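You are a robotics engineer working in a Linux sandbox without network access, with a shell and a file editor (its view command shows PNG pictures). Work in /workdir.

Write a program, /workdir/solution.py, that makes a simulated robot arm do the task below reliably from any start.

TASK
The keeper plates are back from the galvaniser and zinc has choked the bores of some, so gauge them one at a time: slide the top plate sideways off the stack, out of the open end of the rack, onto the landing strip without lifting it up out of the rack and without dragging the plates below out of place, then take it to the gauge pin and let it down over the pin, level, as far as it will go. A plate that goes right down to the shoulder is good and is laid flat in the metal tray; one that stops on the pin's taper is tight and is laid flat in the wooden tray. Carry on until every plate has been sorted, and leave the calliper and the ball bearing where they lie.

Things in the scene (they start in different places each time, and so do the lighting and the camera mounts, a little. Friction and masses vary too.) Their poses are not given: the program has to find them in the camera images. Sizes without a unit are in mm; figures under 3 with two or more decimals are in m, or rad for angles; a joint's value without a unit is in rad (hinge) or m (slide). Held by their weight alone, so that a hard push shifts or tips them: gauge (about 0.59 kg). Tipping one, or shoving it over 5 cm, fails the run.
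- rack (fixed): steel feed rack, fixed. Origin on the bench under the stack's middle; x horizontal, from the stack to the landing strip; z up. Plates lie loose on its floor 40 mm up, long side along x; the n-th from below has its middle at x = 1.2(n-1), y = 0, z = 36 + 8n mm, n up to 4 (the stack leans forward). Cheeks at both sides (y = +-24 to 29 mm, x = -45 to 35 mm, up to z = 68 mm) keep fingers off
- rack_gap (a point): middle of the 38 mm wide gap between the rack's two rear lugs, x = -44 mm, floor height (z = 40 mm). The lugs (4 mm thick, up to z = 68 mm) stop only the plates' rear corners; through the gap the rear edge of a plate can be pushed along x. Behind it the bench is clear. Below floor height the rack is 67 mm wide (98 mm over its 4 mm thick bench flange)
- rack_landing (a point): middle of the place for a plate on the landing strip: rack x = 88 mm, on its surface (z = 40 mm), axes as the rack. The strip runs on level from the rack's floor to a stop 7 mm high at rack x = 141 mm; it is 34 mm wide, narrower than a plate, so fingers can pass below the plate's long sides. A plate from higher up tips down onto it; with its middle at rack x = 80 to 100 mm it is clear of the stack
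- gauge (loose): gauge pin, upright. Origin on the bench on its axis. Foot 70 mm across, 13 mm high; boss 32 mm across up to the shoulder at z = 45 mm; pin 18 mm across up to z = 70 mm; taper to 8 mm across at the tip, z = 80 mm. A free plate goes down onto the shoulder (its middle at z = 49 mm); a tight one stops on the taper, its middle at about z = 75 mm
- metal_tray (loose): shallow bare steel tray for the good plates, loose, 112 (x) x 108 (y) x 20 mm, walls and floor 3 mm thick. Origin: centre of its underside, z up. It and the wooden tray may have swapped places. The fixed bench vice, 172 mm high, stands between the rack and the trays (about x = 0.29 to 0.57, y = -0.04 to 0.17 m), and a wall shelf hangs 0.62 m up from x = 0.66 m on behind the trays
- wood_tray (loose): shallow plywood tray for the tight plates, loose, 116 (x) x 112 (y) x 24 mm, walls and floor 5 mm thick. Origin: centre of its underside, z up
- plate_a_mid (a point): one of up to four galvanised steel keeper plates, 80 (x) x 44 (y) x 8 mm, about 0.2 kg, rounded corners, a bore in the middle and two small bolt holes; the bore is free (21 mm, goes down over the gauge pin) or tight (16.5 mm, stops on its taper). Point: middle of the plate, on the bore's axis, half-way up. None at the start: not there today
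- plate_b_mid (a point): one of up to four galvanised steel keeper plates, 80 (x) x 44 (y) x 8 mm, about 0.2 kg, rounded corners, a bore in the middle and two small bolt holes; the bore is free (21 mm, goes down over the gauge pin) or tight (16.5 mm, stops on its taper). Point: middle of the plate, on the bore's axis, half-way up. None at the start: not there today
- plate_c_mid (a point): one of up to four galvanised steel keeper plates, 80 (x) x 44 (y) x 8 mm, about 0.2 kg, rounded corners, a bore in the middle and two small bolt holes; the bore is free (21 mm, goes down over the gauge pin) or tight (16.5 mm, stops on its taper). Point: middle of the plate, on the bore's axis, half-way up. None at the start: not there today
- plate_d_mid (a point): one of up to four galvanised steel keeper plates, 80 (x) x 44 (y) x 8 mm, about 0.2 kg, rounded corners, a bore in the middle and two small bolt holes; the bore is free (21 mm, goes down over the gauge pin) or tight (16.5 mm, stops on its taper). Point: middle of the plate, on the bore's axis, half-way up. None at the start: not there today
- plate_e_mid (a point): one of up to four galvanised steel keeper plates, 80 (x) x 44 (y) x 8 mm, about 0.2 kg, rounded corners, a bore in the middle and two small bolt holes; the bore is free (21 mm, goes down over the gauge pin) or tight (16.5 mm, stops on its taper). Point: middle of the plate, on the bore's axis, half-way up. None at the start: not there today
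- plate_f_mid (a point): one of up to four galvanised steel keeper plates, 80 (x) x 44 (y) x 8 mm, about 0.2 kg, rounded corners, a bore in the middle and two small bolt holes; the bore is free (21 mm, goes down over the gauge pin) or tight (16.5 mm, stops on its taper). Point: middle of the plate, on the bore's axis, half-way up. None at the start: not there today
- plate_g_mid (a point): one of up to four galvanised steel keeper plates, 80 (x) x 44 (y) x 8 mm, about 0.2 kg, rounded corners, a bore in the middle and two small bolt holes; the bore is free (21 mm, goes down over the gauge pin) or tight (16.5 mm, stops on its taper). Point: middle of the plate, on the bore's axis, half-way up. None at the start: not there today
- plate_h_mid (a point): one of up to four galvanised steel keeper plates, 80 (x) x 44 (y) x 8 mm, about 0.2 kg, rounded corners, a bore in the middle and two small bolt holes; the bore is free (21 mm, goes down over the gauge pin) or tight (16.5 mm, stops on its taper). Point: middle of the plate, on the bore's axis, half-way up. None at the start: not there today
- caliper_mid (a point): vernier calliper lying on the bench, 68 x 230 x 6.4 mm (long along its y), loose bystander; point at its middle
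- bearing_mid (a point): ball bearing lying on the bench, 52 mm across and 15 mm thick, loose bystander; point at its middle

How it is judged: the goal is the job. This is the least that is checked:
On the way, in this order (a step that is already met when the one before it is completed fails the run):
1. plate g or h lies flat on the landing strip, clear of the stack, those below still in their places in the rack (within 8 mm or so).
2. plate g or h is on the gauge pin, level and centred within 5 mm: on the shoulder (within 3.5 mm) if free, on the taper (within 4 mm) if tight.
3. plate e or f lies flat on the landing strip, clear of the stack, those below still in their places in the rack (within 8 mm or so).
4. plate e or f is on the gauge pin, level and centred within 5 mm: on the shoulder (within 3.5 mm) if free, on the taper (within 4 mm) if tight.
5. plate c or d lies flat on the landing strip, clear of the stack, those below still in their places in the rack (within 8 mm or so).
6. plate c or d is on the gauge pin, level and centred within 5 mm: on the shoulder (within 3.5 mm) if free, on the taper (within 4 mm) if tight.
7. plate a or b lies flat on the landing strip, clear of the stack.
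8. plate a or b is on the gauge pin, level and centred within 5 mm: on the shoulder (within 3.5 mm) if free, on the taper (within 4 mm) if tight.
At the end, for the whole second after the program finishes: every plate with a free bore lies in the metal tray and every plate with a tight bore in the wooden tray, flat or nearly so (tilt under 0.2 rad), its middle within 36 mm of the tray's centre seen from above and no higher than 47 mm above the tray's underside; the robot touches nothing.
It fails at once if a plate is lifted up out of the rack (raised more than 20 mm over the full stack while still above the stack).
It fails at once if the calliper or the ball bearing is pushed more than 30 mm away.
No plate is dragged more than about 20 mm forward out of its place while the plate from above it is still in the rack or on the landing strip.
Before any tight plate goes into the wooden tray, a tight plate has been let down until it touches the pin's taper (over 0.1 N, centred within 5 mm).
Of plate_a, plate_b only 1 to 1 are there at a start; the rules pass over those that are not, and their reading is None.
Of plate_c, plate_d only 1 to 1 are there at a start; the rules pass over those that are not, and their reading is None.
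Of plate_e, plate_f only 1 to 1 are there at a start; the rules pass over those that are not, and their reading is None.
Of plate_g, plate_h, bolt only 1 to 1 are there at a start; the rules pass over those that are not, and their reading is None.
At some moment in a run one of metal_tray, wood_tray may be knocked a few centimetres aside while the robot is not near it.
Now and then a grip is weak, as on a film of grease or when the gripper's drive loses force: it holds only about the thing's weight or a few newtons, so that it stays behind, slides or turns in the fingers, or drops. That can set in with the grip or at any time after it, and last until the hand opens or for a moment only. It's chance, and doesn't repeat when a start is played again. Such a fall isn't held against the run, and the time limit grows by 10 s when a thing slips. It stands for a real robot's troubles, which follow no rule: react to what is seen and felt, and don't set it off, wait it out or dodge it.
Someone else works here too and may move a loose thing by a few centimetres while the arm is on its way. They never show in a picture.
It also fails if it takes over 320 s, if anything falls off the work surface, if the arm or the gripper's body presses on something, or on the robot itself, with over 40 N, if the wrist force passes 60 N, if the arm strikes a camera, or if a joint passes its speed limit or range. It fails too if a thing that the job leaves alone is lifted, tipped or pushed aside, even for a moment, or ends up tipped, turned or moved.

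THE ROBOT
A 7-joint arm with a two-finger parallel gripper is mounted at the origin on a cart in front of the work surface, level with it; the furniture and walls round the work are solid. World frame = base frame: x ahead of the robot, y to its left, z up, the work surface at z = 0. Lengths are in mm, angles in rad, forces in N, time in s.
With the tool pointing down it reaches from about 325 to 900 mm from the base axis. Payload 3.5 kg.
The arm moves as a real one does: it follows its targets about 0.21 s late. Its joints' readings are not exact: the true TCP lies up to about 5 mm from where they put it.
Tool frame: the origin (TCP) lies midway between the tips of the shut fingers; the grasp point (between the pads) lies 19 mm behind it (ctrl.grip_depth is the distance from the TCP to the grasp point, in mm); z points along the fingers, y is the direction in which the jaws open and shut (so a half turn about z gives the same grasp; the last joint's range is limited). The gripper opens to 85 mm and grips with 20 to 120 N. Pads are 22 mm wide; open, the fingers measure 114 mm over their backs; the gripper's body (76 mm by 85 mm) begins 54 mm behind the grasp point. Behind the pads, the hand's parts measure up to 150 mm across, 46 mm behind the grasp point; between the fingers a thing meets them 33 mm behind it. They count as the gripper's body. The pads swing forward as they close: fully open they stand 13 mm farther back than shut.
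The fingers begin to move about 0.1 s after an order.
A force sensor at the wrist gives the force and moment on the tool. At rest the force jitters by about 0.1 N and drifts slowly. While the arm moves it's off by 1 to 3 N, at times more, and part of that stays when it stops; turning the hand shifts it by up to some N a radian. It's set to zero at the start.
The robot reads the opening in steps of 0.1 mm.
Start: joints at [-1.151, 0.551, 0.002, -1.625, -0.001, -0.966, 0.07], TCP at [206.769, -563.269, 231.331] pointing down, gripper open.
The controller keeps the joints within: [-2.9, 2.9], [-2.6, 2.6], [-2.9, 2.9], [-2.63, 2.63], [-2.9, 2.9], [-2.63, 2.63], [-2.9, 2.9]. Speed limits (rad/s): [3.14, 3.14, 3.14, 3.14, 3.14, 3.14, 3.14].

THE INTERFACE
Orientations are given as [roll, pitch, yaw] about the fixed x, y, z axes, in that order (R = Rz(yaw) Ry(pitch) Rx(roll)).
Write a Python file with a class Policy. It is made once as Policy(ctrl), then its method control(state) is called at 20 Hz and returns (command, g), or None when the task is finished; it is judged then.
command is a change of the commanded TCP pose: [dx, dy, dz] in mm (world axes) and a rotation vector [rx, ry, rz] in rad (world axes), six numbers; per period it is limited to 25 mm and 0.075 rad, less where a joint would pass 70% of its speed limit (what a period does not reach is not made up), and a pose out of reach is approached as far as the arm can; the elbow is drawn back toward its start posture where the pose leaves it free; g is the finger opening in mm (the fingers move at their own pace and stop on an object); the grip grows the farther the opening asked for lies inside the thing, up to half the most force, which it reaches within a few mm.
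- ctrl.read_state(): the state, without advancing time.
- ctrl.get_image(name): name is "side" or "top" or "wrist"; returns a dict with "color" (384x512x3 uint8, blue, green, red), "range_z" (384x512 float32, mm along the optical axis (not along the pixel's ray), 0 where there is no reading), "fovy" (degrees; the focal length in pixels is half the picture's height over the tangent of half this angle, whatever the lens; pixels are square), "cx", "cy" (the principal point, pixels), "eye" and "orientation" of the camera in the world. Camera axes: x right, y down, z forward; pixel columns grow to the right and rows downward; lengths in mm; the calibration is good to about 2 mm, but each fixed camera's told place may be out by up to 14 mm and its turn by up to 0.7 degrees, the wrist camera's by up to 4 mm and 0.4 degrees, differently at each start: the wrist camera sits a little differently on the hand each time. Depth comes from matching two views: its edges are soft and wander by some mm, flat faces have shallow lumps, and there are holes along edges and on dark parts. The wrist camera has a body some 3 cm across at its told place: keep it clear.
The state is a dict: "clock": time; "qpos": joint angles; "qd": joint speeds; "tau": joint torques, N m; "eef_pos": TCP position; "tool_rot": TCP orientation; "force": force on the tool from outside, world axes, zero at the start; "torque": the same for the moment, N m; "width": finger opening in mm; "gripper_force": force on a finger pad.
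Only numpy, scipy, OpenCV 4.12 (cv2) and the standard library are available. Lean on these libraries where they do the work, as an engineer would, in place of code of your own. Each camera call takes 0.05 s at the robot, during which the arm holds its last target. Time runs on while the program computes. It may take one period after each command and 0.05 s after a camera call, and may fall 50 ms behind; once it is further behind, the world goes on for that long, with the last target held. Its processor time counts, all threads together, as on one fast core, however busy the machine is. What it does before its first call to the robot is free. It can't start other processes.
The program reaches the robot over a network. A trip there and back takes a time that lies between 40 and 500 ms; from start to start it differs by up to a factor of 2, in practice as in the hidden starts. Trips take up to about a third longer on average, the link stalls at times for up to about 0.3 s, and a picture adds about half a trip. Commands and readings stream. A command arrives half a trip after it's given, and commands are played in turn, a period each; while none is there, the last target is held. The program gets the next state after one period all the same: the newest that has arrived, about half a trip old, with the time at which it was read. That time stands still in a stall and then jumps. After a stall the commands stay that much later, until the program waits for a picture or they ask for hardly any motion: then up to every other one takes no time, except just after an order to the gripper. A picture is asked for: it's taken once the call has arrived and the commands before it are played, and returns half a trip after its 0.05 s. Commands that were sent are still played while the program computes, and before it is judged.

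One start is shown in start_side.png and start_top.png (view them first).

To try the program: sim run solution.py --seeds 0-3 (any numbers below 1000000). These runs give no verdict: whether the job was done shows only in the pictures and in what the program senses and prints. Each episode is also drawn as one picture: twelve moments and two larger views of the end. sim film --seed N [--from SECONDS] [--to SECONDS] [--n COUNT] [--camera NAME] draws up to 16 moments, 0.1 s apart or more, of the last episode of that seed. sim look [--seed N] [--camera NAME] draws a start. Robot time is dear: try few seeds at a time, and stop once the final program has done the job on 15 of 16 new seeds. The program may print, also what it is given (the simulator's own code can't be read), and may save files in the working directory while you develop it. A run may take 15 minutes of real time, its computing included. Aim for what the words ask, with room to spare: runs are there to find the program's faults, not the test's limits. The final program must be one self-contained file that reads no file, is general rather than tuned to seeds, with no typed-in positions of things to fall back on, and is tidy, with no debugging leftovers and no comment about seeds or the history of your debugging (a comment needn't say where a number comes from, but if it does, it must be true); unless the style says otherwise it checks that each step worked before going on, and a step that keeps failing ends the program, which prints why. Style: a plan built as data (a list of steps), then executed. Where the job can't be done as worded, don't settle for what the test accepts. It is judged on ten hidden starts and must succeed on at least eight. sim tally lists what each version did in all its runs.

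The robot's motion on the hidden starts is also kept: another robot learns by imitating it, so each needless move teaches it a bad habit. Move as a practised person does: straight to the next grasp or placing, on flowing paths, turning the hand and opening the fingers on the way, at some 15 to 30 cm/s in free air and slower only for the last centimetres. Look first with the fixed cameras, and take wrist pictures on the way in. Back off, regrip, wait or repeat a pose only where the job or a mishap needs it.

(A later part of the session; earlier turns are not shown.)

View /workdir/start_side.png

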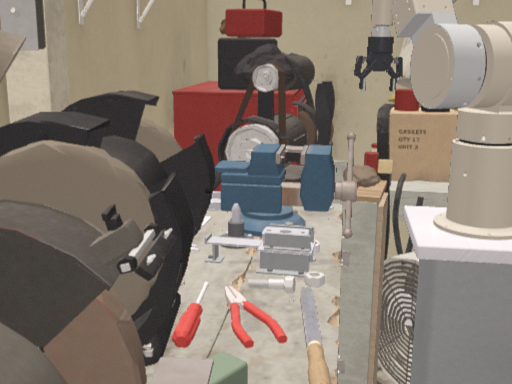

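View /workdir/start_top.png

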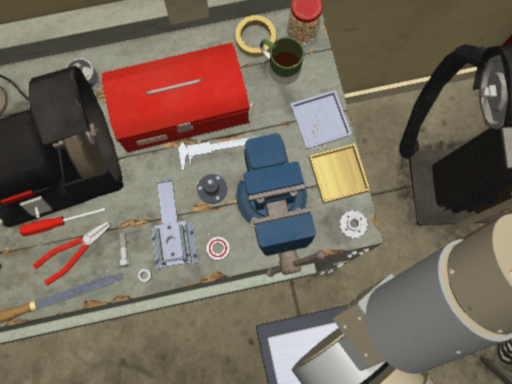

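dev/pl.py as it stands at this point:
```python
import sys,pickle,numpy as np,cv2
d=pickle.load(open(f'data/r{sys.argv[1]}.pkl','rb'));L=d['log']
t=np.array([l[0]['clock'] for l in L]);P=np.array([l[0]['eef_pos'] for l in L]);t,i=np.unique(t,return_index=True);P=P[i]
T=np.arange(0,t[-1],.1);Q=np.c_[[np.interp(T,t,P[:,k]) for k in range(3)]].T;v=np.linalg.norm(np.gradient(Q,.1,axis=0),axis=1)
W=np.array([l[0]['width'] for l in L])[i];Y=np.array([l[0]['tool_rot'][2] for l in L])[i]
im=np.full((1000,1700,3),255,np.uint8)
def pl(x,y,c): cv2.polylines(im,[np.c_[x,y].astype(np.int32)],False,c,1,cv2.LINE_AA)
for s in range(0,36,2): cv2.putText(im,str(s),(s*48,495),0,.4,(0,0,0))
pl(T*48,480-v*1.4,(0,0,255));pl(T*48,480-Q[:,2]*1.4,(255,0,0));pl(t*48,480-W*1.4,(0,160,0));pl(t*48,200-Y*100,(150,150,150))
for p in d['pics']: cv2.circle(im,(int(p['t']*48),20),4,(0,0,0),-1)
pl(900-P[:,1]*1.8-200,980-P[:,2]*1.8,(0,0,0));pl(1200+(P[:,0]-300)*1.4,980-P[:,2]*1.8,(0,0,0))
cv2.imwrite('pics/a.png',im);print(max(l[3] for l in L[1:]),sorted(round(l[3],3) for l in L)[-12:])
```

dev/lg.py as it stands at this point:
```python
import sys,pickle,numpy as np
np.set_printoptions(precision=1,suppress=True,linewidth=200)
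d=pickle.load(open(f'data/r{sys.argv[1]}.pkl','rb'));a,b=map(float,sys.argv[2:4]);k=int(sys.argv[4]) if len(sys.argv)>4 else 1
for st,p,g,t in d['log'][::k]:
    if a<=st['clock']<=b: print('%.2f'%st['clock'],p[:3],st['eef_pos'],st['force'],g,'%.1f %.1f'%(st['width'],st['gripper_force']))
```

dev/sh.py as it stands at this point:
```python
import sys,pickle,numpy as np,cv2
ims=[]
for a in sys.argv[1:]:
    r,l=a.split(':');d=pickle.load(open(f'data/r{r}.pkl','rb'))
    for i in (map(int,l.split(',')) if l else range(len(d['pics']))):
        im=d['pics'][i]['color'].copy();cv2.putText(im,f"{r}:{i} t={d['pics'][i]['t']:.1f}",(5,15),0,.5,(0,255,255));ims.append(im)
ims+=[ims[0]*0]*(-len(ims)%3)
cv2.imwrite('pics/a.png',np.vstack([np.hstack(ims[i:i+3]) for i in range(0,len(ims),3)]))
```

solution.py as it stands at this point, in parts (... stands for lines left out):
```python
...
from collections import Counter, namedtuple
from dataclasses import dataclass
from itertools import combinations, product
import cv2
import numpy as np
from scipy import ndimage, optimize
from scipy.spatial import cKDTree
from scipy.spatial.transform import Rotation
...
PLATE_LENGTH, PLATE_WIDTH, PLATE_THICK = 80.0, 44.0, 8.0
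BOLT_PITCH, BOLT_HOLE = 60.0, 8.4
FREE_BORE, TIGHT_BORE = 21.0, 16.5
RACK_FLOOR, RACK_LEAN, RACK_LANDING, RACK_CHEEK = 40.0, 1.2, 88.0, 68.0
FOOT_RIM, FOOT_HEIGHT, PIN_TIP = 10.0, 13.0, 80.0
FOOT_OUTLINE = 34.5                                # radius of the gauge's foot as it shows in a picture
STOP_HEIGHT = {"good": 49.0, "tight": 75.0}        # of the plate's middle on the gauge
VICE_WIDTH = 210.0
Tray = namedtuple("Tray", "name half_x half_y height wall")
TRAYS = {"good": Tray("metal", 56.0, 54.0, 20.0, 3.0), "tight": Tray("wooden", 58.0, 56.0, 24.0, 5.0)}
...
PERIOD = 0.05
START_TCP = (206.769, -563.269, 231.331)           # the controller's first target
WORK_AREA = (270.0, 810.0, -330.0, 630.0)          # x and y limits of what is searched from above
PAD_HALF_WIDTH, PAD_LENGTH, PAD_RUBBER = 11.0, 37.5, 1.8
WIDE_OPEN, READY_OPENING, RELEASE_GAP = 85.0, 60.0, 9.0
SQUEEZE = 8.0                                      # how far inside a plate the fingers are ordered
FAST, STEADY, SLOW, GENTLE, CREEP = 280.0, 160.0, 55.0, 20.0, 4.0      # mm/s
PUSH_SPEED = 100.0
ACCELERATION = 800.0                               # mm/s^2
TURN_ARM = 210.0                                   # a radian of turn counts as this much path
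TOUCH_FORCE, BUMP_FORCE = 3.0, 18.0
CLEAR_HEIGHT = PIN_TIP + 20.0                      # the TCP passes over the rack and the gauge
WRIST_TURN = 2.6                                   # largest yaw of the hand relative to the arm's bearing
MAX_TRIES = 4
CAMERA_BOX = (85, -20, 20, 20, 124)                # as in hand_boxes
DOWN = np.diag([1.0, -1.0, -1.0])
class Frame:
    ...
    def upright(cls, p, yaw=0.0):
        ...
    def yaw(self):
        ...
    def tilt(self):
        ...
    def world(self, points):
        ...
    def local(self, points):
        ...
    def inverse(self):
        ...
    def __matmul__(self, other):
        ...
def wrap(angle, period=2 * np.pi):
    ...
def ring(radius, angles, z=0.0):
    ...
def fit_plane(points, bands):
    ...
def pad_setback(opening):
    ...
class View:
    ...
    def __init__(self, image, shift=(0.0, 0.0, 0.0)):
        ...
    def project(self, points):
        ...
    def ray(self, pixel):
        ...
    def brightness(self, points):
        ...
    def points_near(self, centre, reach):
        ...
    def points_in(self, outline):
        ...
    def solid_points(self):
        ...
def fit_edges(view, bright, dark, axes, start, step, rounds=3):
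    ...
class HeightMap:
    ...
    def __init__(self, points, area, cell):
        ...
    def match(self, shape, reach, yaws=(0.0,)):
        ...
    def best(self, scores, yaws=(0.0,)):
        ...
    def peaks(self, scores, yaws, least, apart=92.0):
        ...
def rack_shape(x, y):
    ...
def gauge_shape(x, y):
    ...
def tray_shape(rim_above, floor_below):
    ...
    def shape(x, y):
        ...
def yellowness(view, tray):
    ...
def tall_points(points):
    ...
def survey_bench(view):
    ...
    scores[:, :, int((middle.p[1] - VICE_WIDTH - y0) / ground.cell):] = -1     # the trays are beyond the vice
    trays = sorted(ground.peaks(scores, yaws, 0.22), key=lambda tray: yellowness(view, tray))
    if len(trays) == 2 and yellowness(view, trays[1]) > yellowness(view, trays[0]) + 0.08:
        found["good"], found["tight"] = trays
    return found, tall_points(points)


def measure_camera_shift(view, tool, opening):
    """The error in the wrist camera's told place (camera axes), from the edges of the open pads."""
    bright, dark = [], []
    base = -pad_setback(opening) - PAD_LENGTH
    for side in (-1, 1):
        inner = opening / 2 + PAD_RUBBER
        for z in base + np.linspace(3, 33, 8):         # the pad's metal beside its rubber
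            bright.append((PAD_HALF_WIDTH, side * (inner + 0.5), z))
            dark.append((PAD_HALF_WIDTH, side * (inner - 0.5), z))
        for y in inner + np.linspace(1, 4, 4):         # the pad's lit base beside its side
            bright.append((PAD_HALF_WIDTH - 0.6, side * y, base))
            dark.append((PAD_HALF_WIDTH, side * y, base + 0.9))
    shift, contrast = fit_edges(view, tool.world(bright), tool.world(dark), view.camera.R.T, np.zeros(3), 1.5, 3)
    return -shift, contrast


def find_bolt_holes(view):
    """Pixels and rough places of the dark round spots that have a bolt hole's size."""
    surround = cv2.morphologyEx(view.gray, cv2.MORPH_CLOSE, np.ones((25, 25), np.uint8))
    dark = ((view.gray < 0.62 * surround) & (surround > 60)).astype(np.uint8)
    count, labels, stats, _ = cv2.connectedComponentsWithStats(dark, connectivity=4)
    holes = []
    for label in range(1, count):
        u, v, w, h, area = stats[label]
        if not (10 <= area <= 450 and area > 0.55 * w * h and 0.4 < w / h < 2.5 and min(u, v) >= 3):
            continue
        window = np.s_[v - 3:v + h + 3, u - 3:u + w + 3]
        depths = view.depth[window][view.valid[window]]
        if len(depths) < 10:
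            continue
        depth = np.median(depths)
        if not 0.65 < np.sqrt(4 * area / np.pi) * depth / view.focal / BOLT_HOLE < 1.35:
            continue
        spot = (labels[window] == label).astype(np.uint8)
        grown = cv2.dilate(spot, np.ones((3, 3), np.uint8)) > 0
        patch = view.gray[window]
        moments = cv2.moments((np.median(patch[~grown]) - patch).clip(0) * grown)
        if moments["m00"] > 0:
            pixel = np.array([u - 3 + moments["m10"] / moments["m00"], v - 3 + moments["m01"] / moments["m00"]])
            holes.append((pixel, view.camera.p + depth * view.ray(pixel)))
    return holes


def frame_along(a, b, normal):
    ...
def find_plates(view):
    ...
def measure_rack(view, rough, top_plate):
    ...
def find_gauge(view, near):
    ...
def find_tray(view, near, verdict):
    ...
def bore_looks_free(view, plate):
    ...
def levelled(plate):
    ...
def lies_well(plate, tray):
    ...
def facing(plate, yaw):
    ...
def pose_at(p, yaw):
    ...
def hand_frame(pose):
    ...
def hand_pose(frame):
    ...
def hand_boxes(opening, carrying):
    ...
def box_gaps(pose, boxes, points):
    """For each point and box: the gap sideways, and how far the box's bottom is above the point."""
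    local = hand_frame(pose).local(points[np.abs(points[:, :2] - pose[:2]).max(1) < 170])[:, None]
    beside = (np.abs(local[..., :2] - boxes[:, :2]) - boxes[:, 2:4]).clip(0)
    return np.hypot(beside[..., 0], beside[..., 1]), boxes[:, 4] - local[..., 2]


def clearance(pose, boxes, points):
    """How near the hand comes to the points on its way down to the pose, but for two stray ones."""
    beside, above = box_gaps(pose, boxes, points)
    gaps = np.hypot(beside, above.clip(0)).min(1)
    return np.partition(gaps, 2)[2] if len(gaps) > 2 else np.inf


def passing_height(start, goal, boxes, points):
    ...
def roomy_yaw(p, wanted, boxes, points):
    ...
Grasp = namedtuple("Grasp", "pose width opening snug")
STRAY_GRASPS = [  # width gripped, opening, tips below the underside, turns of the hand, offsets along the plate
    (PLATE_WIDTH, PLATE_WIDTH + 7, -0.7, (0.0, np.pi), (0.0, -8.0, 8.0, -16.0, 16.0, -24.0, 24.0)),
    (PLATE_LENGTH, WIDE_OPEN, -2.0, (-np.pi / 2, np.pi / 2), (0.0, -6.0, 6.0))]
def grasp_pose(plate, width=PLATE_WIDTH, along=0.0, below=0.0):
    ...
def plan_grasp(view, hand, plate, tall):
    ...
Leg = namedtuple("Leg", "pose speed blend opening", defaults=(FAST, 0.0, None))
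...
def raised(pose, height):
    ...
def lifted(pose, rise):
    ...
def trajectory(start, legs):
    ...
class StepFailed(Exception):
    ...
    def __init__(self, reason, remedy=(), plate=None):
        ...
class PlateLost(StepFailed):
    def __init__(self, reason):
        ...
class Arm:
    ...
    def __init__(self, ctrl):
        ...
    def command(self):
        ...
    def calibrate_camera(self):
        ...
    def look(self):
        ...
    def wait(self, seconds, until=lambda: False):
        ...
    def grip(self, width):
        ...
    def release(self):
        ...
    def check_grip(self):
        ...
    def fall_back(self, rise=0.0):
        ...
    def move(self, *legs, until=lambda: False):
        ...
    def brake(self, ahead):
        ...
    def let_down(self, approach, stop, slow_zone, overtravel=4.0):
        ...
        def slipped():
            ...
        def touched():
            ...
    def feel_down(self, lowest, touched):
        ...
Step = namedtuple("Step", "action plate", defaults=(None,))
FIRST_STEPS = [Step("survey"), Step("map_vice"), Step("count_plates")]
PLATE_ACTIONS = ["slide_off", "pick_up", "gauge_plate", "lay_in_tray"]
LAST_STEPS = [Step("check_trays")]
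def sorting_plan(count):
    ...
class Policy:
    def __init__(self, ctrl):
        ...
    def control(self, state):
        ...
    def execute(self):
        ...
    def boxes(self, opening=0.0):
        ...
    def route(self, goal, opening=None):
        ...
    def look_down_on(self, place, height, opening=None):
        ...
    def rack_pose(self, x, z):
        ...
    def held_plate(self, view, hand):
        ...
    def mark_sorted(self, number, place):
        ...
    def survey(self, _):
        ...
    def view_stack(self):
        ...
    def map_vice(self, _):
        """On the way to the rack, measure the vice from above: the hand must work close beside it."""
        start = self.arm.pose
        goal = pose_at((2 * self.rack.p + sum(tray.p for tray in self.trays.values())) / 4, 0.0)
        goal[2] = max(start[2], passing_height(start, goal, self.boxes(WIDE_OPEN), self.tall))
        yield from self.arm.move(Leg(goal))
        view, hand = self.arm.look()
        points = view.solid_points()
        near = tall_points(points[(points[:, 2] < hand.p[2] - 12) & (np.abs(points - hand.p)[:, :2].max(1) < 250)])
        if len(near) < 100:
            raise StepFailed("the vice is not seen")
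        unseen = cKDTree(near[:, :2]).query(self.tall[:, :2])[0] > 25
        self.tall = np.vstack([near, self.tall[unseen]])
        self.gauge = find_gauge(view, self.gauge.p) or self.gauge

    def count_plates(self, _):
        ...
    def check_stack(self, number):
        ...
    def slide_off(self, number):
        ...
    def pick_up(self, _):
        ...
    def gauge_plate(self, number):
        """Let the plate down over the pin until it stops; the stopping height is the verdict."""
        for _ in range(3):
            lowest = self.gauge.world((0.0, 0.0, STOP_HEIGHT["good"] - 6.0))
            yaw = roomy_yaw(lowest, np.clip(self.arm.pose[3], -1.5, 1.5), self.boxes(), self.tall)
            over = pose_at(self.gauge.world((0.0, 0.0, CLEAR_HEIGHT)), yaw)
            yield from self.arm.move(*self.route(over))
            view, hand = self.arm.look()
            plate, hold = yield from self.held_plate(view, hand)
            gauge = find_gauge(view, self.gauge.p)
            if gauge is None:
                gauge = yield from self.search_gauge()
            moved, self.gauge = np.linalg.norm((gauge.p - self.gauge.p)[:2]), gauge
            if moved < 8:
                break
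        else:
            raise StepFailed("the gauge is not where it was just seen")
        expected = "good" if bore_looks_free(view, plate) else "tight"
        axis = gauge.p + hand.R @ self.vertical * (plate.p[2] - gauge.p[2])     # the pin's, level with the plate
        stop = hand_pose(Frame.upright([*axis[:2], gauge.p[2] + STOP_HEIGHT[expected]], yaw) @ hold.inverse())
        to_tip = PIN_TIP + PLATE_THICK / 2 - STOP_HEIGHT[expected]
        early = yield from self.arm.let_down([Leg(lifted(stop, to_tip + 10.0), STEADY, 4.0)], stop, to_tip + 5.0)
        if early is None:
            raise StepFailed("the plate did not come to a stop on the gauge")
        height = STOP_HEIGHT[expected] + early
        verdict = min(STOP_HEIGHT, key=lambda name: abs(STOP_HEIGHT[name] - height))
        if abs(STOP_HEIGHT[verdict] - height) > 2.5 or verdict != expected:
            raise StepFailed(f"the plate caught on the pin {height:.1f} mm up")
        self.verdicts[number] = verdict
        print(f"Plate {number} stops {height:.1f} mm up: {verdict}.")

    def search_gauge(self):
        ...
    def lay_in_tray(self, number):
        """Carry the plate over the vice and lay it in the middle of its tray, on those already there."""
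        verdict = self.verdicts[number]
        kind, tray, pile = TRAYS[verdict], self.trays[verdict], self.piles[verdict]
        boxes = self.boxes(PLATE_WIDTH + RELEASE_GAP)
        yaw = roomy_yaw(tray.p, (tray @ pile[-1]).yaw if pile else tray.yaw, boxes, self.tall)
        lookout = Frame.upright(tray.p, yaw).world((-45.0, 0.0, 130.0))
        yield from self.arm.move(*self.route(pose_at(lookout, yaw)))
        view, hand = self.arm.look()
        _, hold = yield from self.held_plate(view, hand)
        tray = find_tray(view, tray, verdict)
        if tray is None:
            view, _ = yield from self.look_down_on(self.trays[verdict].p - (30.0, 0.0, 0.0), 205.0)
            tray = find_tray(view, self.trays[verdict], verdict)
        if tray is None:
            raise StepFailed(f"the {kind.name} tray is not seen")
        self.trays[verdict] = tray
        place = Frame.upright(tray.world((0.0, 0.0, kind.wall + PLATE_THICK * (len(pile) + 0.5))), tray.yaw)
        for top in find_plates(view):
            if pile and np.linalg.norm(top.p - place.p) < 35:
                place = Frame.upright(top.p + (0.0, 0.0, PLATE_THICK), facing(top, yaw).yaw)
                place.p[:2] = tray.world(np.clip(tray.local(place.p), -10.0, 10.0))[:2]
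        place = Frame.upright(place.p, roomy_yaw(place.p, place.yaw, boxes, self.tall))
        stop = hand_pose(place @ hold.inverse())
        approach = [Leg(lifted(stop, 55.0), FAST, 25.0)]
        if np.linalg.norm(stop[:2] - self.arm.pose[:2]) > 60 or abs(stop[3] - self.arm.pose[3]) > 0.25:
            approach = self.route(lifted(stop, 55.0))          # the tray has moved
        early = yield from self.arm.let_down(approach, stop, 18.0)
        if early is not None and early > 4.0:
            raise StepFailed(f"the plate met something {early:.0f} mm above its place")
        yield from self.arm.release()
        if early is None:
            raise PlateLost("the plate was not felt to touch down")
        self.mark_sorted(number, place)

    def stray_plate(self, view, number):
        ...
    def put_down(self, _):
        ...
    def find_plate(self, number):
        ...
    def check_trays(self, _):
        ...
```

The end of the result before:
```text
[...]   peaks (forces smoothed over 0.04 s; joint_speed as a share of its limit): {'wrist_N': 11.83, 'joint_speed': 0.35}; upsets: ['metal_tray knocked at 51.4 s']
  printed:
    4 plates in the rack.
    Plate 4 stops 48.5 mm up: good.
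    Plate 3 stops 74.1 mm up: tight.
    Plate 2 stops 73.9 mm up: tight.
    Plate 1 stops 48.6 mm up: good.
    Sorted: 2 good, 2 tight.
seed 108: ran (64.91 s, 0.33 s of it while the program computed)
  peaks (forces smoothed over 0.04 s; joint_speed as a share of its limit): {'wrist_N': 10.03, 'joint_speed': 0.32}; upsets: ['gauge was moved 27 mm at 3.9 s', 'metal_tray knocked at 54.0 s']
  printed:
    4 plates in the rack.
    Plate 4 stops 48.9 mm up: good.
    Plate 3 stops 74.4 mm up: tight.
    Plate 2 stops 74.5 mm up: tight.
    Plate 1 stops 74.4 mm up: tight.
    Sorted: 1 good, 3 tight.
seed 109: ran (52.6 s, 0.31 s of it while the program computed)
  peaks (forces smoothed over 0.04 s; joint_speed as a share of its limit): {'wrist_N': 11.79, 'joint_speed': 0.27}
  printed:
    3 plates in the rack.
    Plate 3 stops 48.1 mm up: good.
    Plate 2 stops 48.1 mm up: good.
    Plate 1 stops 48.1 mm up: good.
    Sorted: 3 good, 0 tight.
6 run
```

```bash
cd /workdir; cat solution.py dev/hook.py > dev/run.py; cat >> dev/run.py <<'E'
def _s(self,n):
    raise KeyError('stop')
    yield
_P.put_down=_s
_P.check_trays=_s
_so=_P.slide_off
def so(self,n):
    if self.verdicts: raise KeyError
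    yield from _so(self,n)
_P.slide_off=so
E
sim run dev/run.py --seeds 106 | grep -e saved -e hold -e hangs;  sim run dev/run.py --seeds 103 | grep -e saved -e hold -e gauge -e tray; python3 dev/sh.py 24:4,5,6; cp pics/a.png pics/b.png; python3 dev/pl.py 25
python3 - <<'E'
import pickle
from solution import *
np.set_printoptions(precision=2,suppress=True,linewidth=220)
d=pickle.load(open(f'data/r24.pkl','rb'))
for i in (5,6):
    v=View(d['pics'][i],d['shift']);print([h for h in find_bolt_holes(v) if h[1][2]>80],[p.p for p in find_plates(v)]);print(v.gray[205:220,222],v.gray[295:310,226],v.gray[230,222])
E
```

View /workdir/pics/b.png

View /workdir/pics/a.png

```text
      hold [-0.03  0.03  6.07] 0.0 0.001 F 61.1 42.12 yaw -0.03
    16.2 s, lay_in_tray (plate 3): the plate hangs badly in the hand.
    saved r24
  peaks (forces smoothed over 0.04 s; joint_speed as a share of its limit): {'wrist_N': 15.61, 'joint_speed': 0.29}; upsets: ['gauge was moved 18 mm at 4.0 s']
      gauge [525.13 198.43  -1.75]
      gauge [525.26 181.3   -0.73]
      hold [ 0.13 -0.12  5.89] -0.001 0.007 F 61.4 42.012 yaw 0.06
      gauge [525.23 180.43  -1.5 ]
      hold [ 0.15 -0.12  5.93] -0.001 0.01 F 62.5 42.012 yaw -0.44
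      tray good (array([470.  , -84.  ,  -1.07]), np.float64(0.09), array([-12.  , -26.  ,  -1.07]))
    saved r25
0.09739358000000009 [0.001, 0.001, 0.002, 0.004, 0.01, 0.012, 0.019, 0.024, 0.032, 0.038, 0.097, 0.263]
[(array([220.74, 207.8 ]), array([561.98, 206.41, 109.98])), (array([225.15, 300.84]), array([501.85, 208.9 , 109.96]))] [array([531.86, 207.65, 105.88])]
[ 92.  92.  91.  93.  93.  93.  94.  95.  93.  91. 111. 151. 159. 161. 157.] [137.  82.  67.  69.  67.  69.  68.  68.  69.  69.  64.  79. 155. 168. 167.] 162.0
[(array([ 22.24, 246.88]), array([431.63,  25.61, 146.28])), (array([225.  , 300.94]), array([391.85, -95.4 , 159.95]))] []
[110. 112. 111. 113. 113. 112. 110. 112. 108. 105. 127. 162. 171. 169. 169.] [133.  79.  68.  69.  70.  70.  68.  70.  69.  68.  67.  81. 162. 174. 173.] 170.0
```

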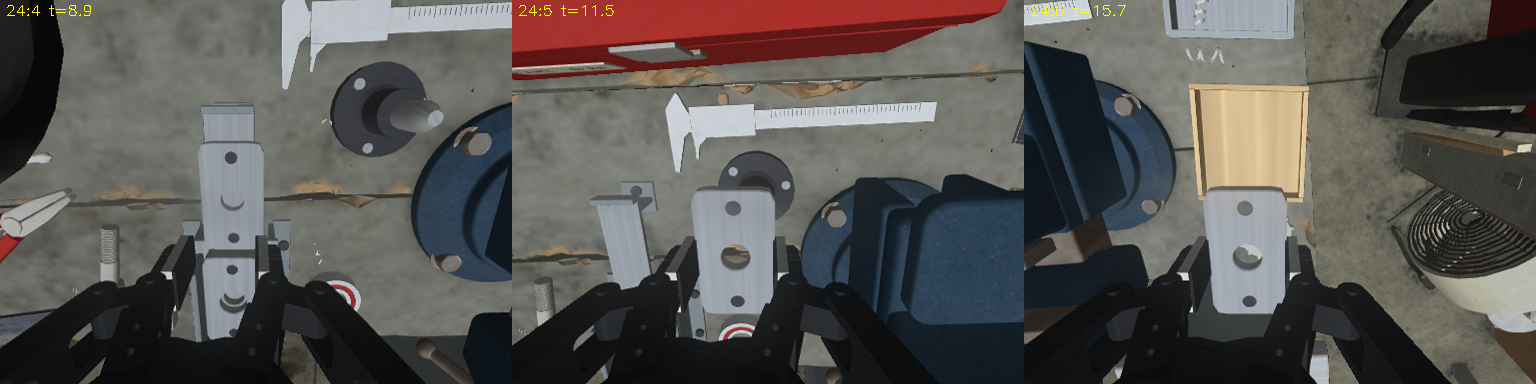

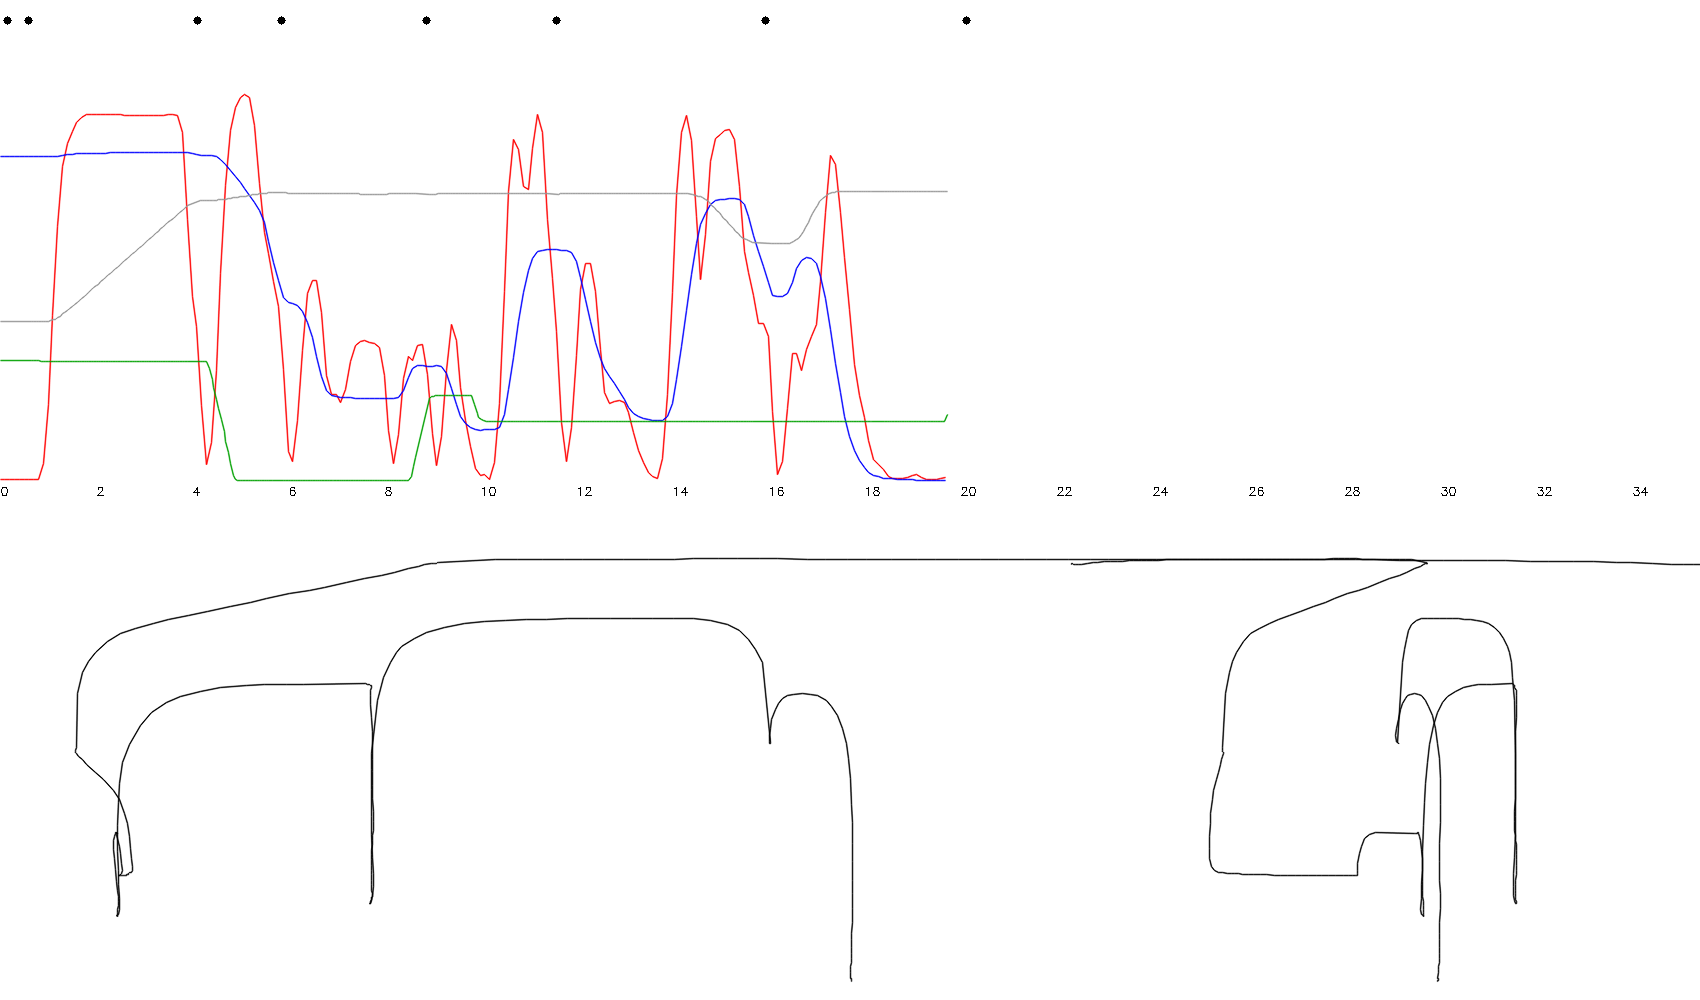

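```bash
cd /workdir; python3 dev/lg.py 25 11.8 14 3; python3 - <<'E'
s=open('solution.py').read()
def R(a,b):
    global s
    assert s.count(a)==1,a
    s=s.replace(a,b)
def RB(a,b,new):
    global s
    i=s.index(a);j=s.index(b,i);s=s[:i]+new+s[j:]
RB("def find_bolt_holes(","        window = np.s_",'''def dark_spots(view):
    """Label image, label and bounding box of each roundish spot darker than its surround, darkest first."""
    surround = cv2.morphologyEx(view.gray, cv2.MORPH_CLOSE, np.ones((25, 25), np.uint8))
    for level in (0.6, 0.74, 0.86):                    # highlights can make a hole look pale
        dark = ((view.gray < level * surround) & (surround > 60)).astype(np.uint8)
        _, labels, stats, _ = cv2.connectedComponentsWithStats(dark, connectivity=4)
        u, v, w, h, area = stats.T
        round_spots = (area >= 10) & (area <= 450) & (area > 0.6 * w * h) & (w < 2.5 * h) & (h < 2.5 * w)
        for label in np.flatnonzero(round_spots & (u >= 3) & (v >= 3)):
            yield labels, label, stats[label]


def find_bolt_holes(view):
    """Pixels and rough places of the dark spots that have a bolt hole's size."""
    holes = []
    for labels, label, (u, v, w, h, area) in dark_spots(view):
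        if any(u <= pixel[0] < u + w and v <= pixel[1] < v + h for pixel, _ in holes):
            continue
''')
R('''def measure_camera_shift(''','''def offset_between(rough, exact):
    """The level shift that lays one set of tall points best over another."""
    area = (*np.add((exact[:, 0].min(), exact[:, 0].max()), (-60, 60)),
            *np.add((exact[:, 1].min(), exact[:, 1].max()), (-60, 60)))
    cell, slack = 3.0, 14
    moved, fixed = [cv2.GaussianBlur(cv2.dilate(HeightMap(points, area, cell).height, np.ones((3, 3))), (0, 0), 2)
                    for points in (rough, exact)]
    overlap = cv2.matchTemplate(moved, fixed[slack:-slack, slack:-slack], cv2.TM_CCORR)
    return np.r_[(slack - np.array(np.unravel_index(overlap.argmax(), overlap.shape))) * cell, 0.0]


def measure_camera_shift(''')
R('''        unseen = cKDTree(near[:, :2]).query(self.tall[:, :2])[0] > 25
        self.tall = np.vstack([near, self.tall[unseen]])
''','''        error = offset_between(self.tall, near)        # of all that the top camera saw
        for frame in (self.rack, self.gauge, *self.trays.values()):
            frame.p += error
        rough = self.tall + error
        self.tall = np.vstack([near, rough[cKDTree(near[:, :2]).query(rough[:, :2])[0] > 25]])
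''')
R('''    beside = (np.abs(local[..., :2] - boxes[:, :2]) - boxes[:, 2:4]).clip(0)
    return np.hypot(beside[..., 0], beside[..., 1]), boxes[:, 4] - local[..., 2]''','''    out = np.abs(local[..., :2] - boxes[:, :2]) - boxes[:, 2:4]
    return np.linalg.norm(out.clip(0), axis=-1) + out.max(-1).clip(max=0), boxes[:, 4] - local[..., 2]''')
R("the gap sideways, and","the gap sideways (negative inside), and")
R("gaps = np.hypot(beside, above.clip(0)).min(1)","gaps = np.where(above > 0, np.hypot(beside.clip(0), above), beside).min(1)")
R('''        if np.linalg.norm(stop[:2] - self.arm.pose[:2]) > 60 or abs(stop[3] - self.arm.pose[3]) > 0.25:
            approach = self.route(lifted(stop, 55.0))          # the tray has moved
''','''        if any(clearance(pose, boxes, self.tall) < 4 for pose in np.linspace(self.arm.pose, approach[0].pose, 5)):
            approach = self.route(approach[0].pose)
''')
R('''            over = pose_at(''','''            if clearance(pose_at(lowest, yaw), self.boxes(), self.tall) < -6:
                raise StepFailed("the gauge stands too near the vice for the hand")
            over = pose_at(''')
open('solution.py','w').write(s)
E
python3 - <<'E'
import pickle,time,glob
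from solution import *
np.set_printoptions(precision=1,suppress=True,linewidth=220)
for r in (4,5,6,7,11,12,13,14,15,17,18,19,23,24,25):
    d=pickle.load(open(f'data/r{r}.pkl','rb'));M=Frame(*d['mount']);f,tall=survey_bench(View(d['pics'][0]))
    v=View(d['pics'][2],d['shift']);hand=v.camera@M.inverse()@Frame(np.zeros(3),DOWN);points=v.solid_points()
    near=tall_points(points[(points[:, 2] < hand.p[2] - 12) & (np.abs(points - hand.p)[:, :2].max(1) < 250)]);e=offset_between(tall,near)
    ts=[(t:=find_tray(v,f[k],k)) and (t.p-f[k].p-e)[:2] for k in TRAYS]
    rough=tall+e;T=np.vstack([near,rough[cKDTree(near[:,:2]).query(rough[:,:2])[0]>25]])
    n=[];tm=0
    for p in d['pics'][2:-1]:
        w=View(p,d['shift']);t0=time.process_time();n.append(len(find_plates(w)));tm=max(tm,time.process_time()-t0)
    print(r,e[:2],'rack res',(d['rack'][0]-f['rack'].p-e)[:2],ts,''.join(map(str,n)),round(tm,3))
    if r==25:
        for g in ((525,181),(460,181),(440,172),(550,170)):
            y=roomy_yaw(np.array([*g,42.]),0.06,hand_boxes(44,True),T);print(g,y,clearance(pose_at([*g,42.],y),hand_boxes(44,True),T))
E
```

```text
11.93 [525.4 181.9 115.9] [525.7 183.1 161.1] [-0.   0.4 -2. ] 36.0 42.0 61.5
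12.09 [525.5 182.1  92.3] [525.9 182.5 145.7] [ 0.3 -0.1 -2.4] 36.0 42.0 61.4
12.24 [525.5 182.2  79.4] [525.3 181.9 122.6] [-0.1  0.1 -2.6] 36.0 42.0 61.4
12.38 [525.5 182.2  71.2] [525.2 181.7 100.6] [ 0.4  0.9 -2.9] 36.0 42.0 61.4
12.54 [525.5 182.2  63. ] [524.8 181.7  83.2] [ 0.2  0.7 -2.9] 36.0 42.0 61.4
12.68 [525.5 182.2  54.8] [525.9 182.2  75.1] [ 0.4  0.7 -2.1] 36.0 42.0 61.4
12.83 [525.5 182.2  47.2] [525.9 182.4  66.9] [ 0.4  0.6 -2.6] 36.0 42.0 61.4
12.98 [525.5 182.2  44. ] [525.7 182.4  58.3] [ 0.1  0.5 -2.8] 36.0 42.0 61.4
13.14 [525.5 182.2  42.1] [525.4 182.2  49.9] [-0.6  0.6 -2.6] 36.0 42.0 61.4
13.28 [525.5 182.2  42.1] [525.6 182.5  45.6] [ 0.1  1.7 -1.6] 36.0 42.0 61.6
13.44 [525.5 182.2  41.9] [525.8 183.2  43.3] [-0.3  3.3 -0.4] 36.0 42.0 61.8
13.58 [525.8 183.2  46.6] [525.7 183.3  42.7] [-0.7  4.9  1.4] 36.0 42.0 62.1
13.73 [525.8 183.2  67.2] [525.6 183.4  42.5] [0.2 5.2 1.2] 36.0 42.0 62.3
13.88 [525.8 183.2 104.5] [524.5 182.8  44.1] [-0.   2.1 -3.7] 36.0 42.0 62.5
4 [3. 9.] rack res [-3.9 -5.7] [array([-7., -1.]), array([-3., -1.])] 111111112121122 0.015
5 [-3.  3.] rack res [-2.6 -5.7] [array([-3., -3.]), array([-3., -3.])] 211212212121122 0.013
6 [ 15. -18.] rack res [-4.7 -1.8] [array([-7., -4.]), array([-9.,  0.])] 112211212221122 0.015
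7 [-6.  0.] rack res [ -3.4 -10.9] [array([-6., -8.]), array([-4., -6.])] 11111211223121122 0.016
11 [3. 6.] rack res [ 4.  -1.3] [array([-11.,  -8.]), array([-5.,  2.])] 1111111111221211121312223343 0.016
12 [ 3. 12.] rack res [ 0.5 -4.5] [array([-7., -6.]), array([-3., -6.])] 1121111111 0.014
13 [ 6. -3.] rack res [-0.8 -9.1] [array([-6., -3.]), array([-6., -5.])] 11132112221111111143322 0.019
14 [-9. -3.] rack res [ 0.3 -2.6] [array([-5., -1.]), array([-3., -3.])] 12211212111211111212222111 0.017
15 [18.  3.] rack res [-1.9  0.7] [array([-6., -5.]), array([-8., -7.])] 111122123121112 0.019
17 [ 3. -9.] rack res [-2.5 -4.6] [array([ 1., -3.]), array([-13.,   1.])] 111111112121122 0.016
18 [  6. -12.] rack res [-5.  -3.9] [array([-10., -10.]), array([-10.,  -6.])] 11111212122111122 0.013
19 [-15.  -6.] rack res [-6.1 -6.8] [array([ 1., -6.]), array([-1., -6.])] 121112122221121 0.017
23 [ 3. -6.] rack res [ 0.1 -1.7] [array([-9., -4.]), array([-11.,  -4.])] 11131 0.016
24 [ 3. 12.] rack res [-0.7 -8.4] [array([-11.,  -2.]), array([-7.,  0.])] 21111 0.012
25 [  3. -21.] rack res [ -4.1 -10. ] [array([-13.,  -5.]), array([-11.,  -5.])] 12221 0.015
(525, 181) 0.9326646259971647 12.623263892201475
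(460, 181) 1.6307963267948966 7.726689371919548
(440, 172) 1.6307963267948966 -1.1756273137632718
(550, 170) 1.2817304763960307 12.650554392923318
```

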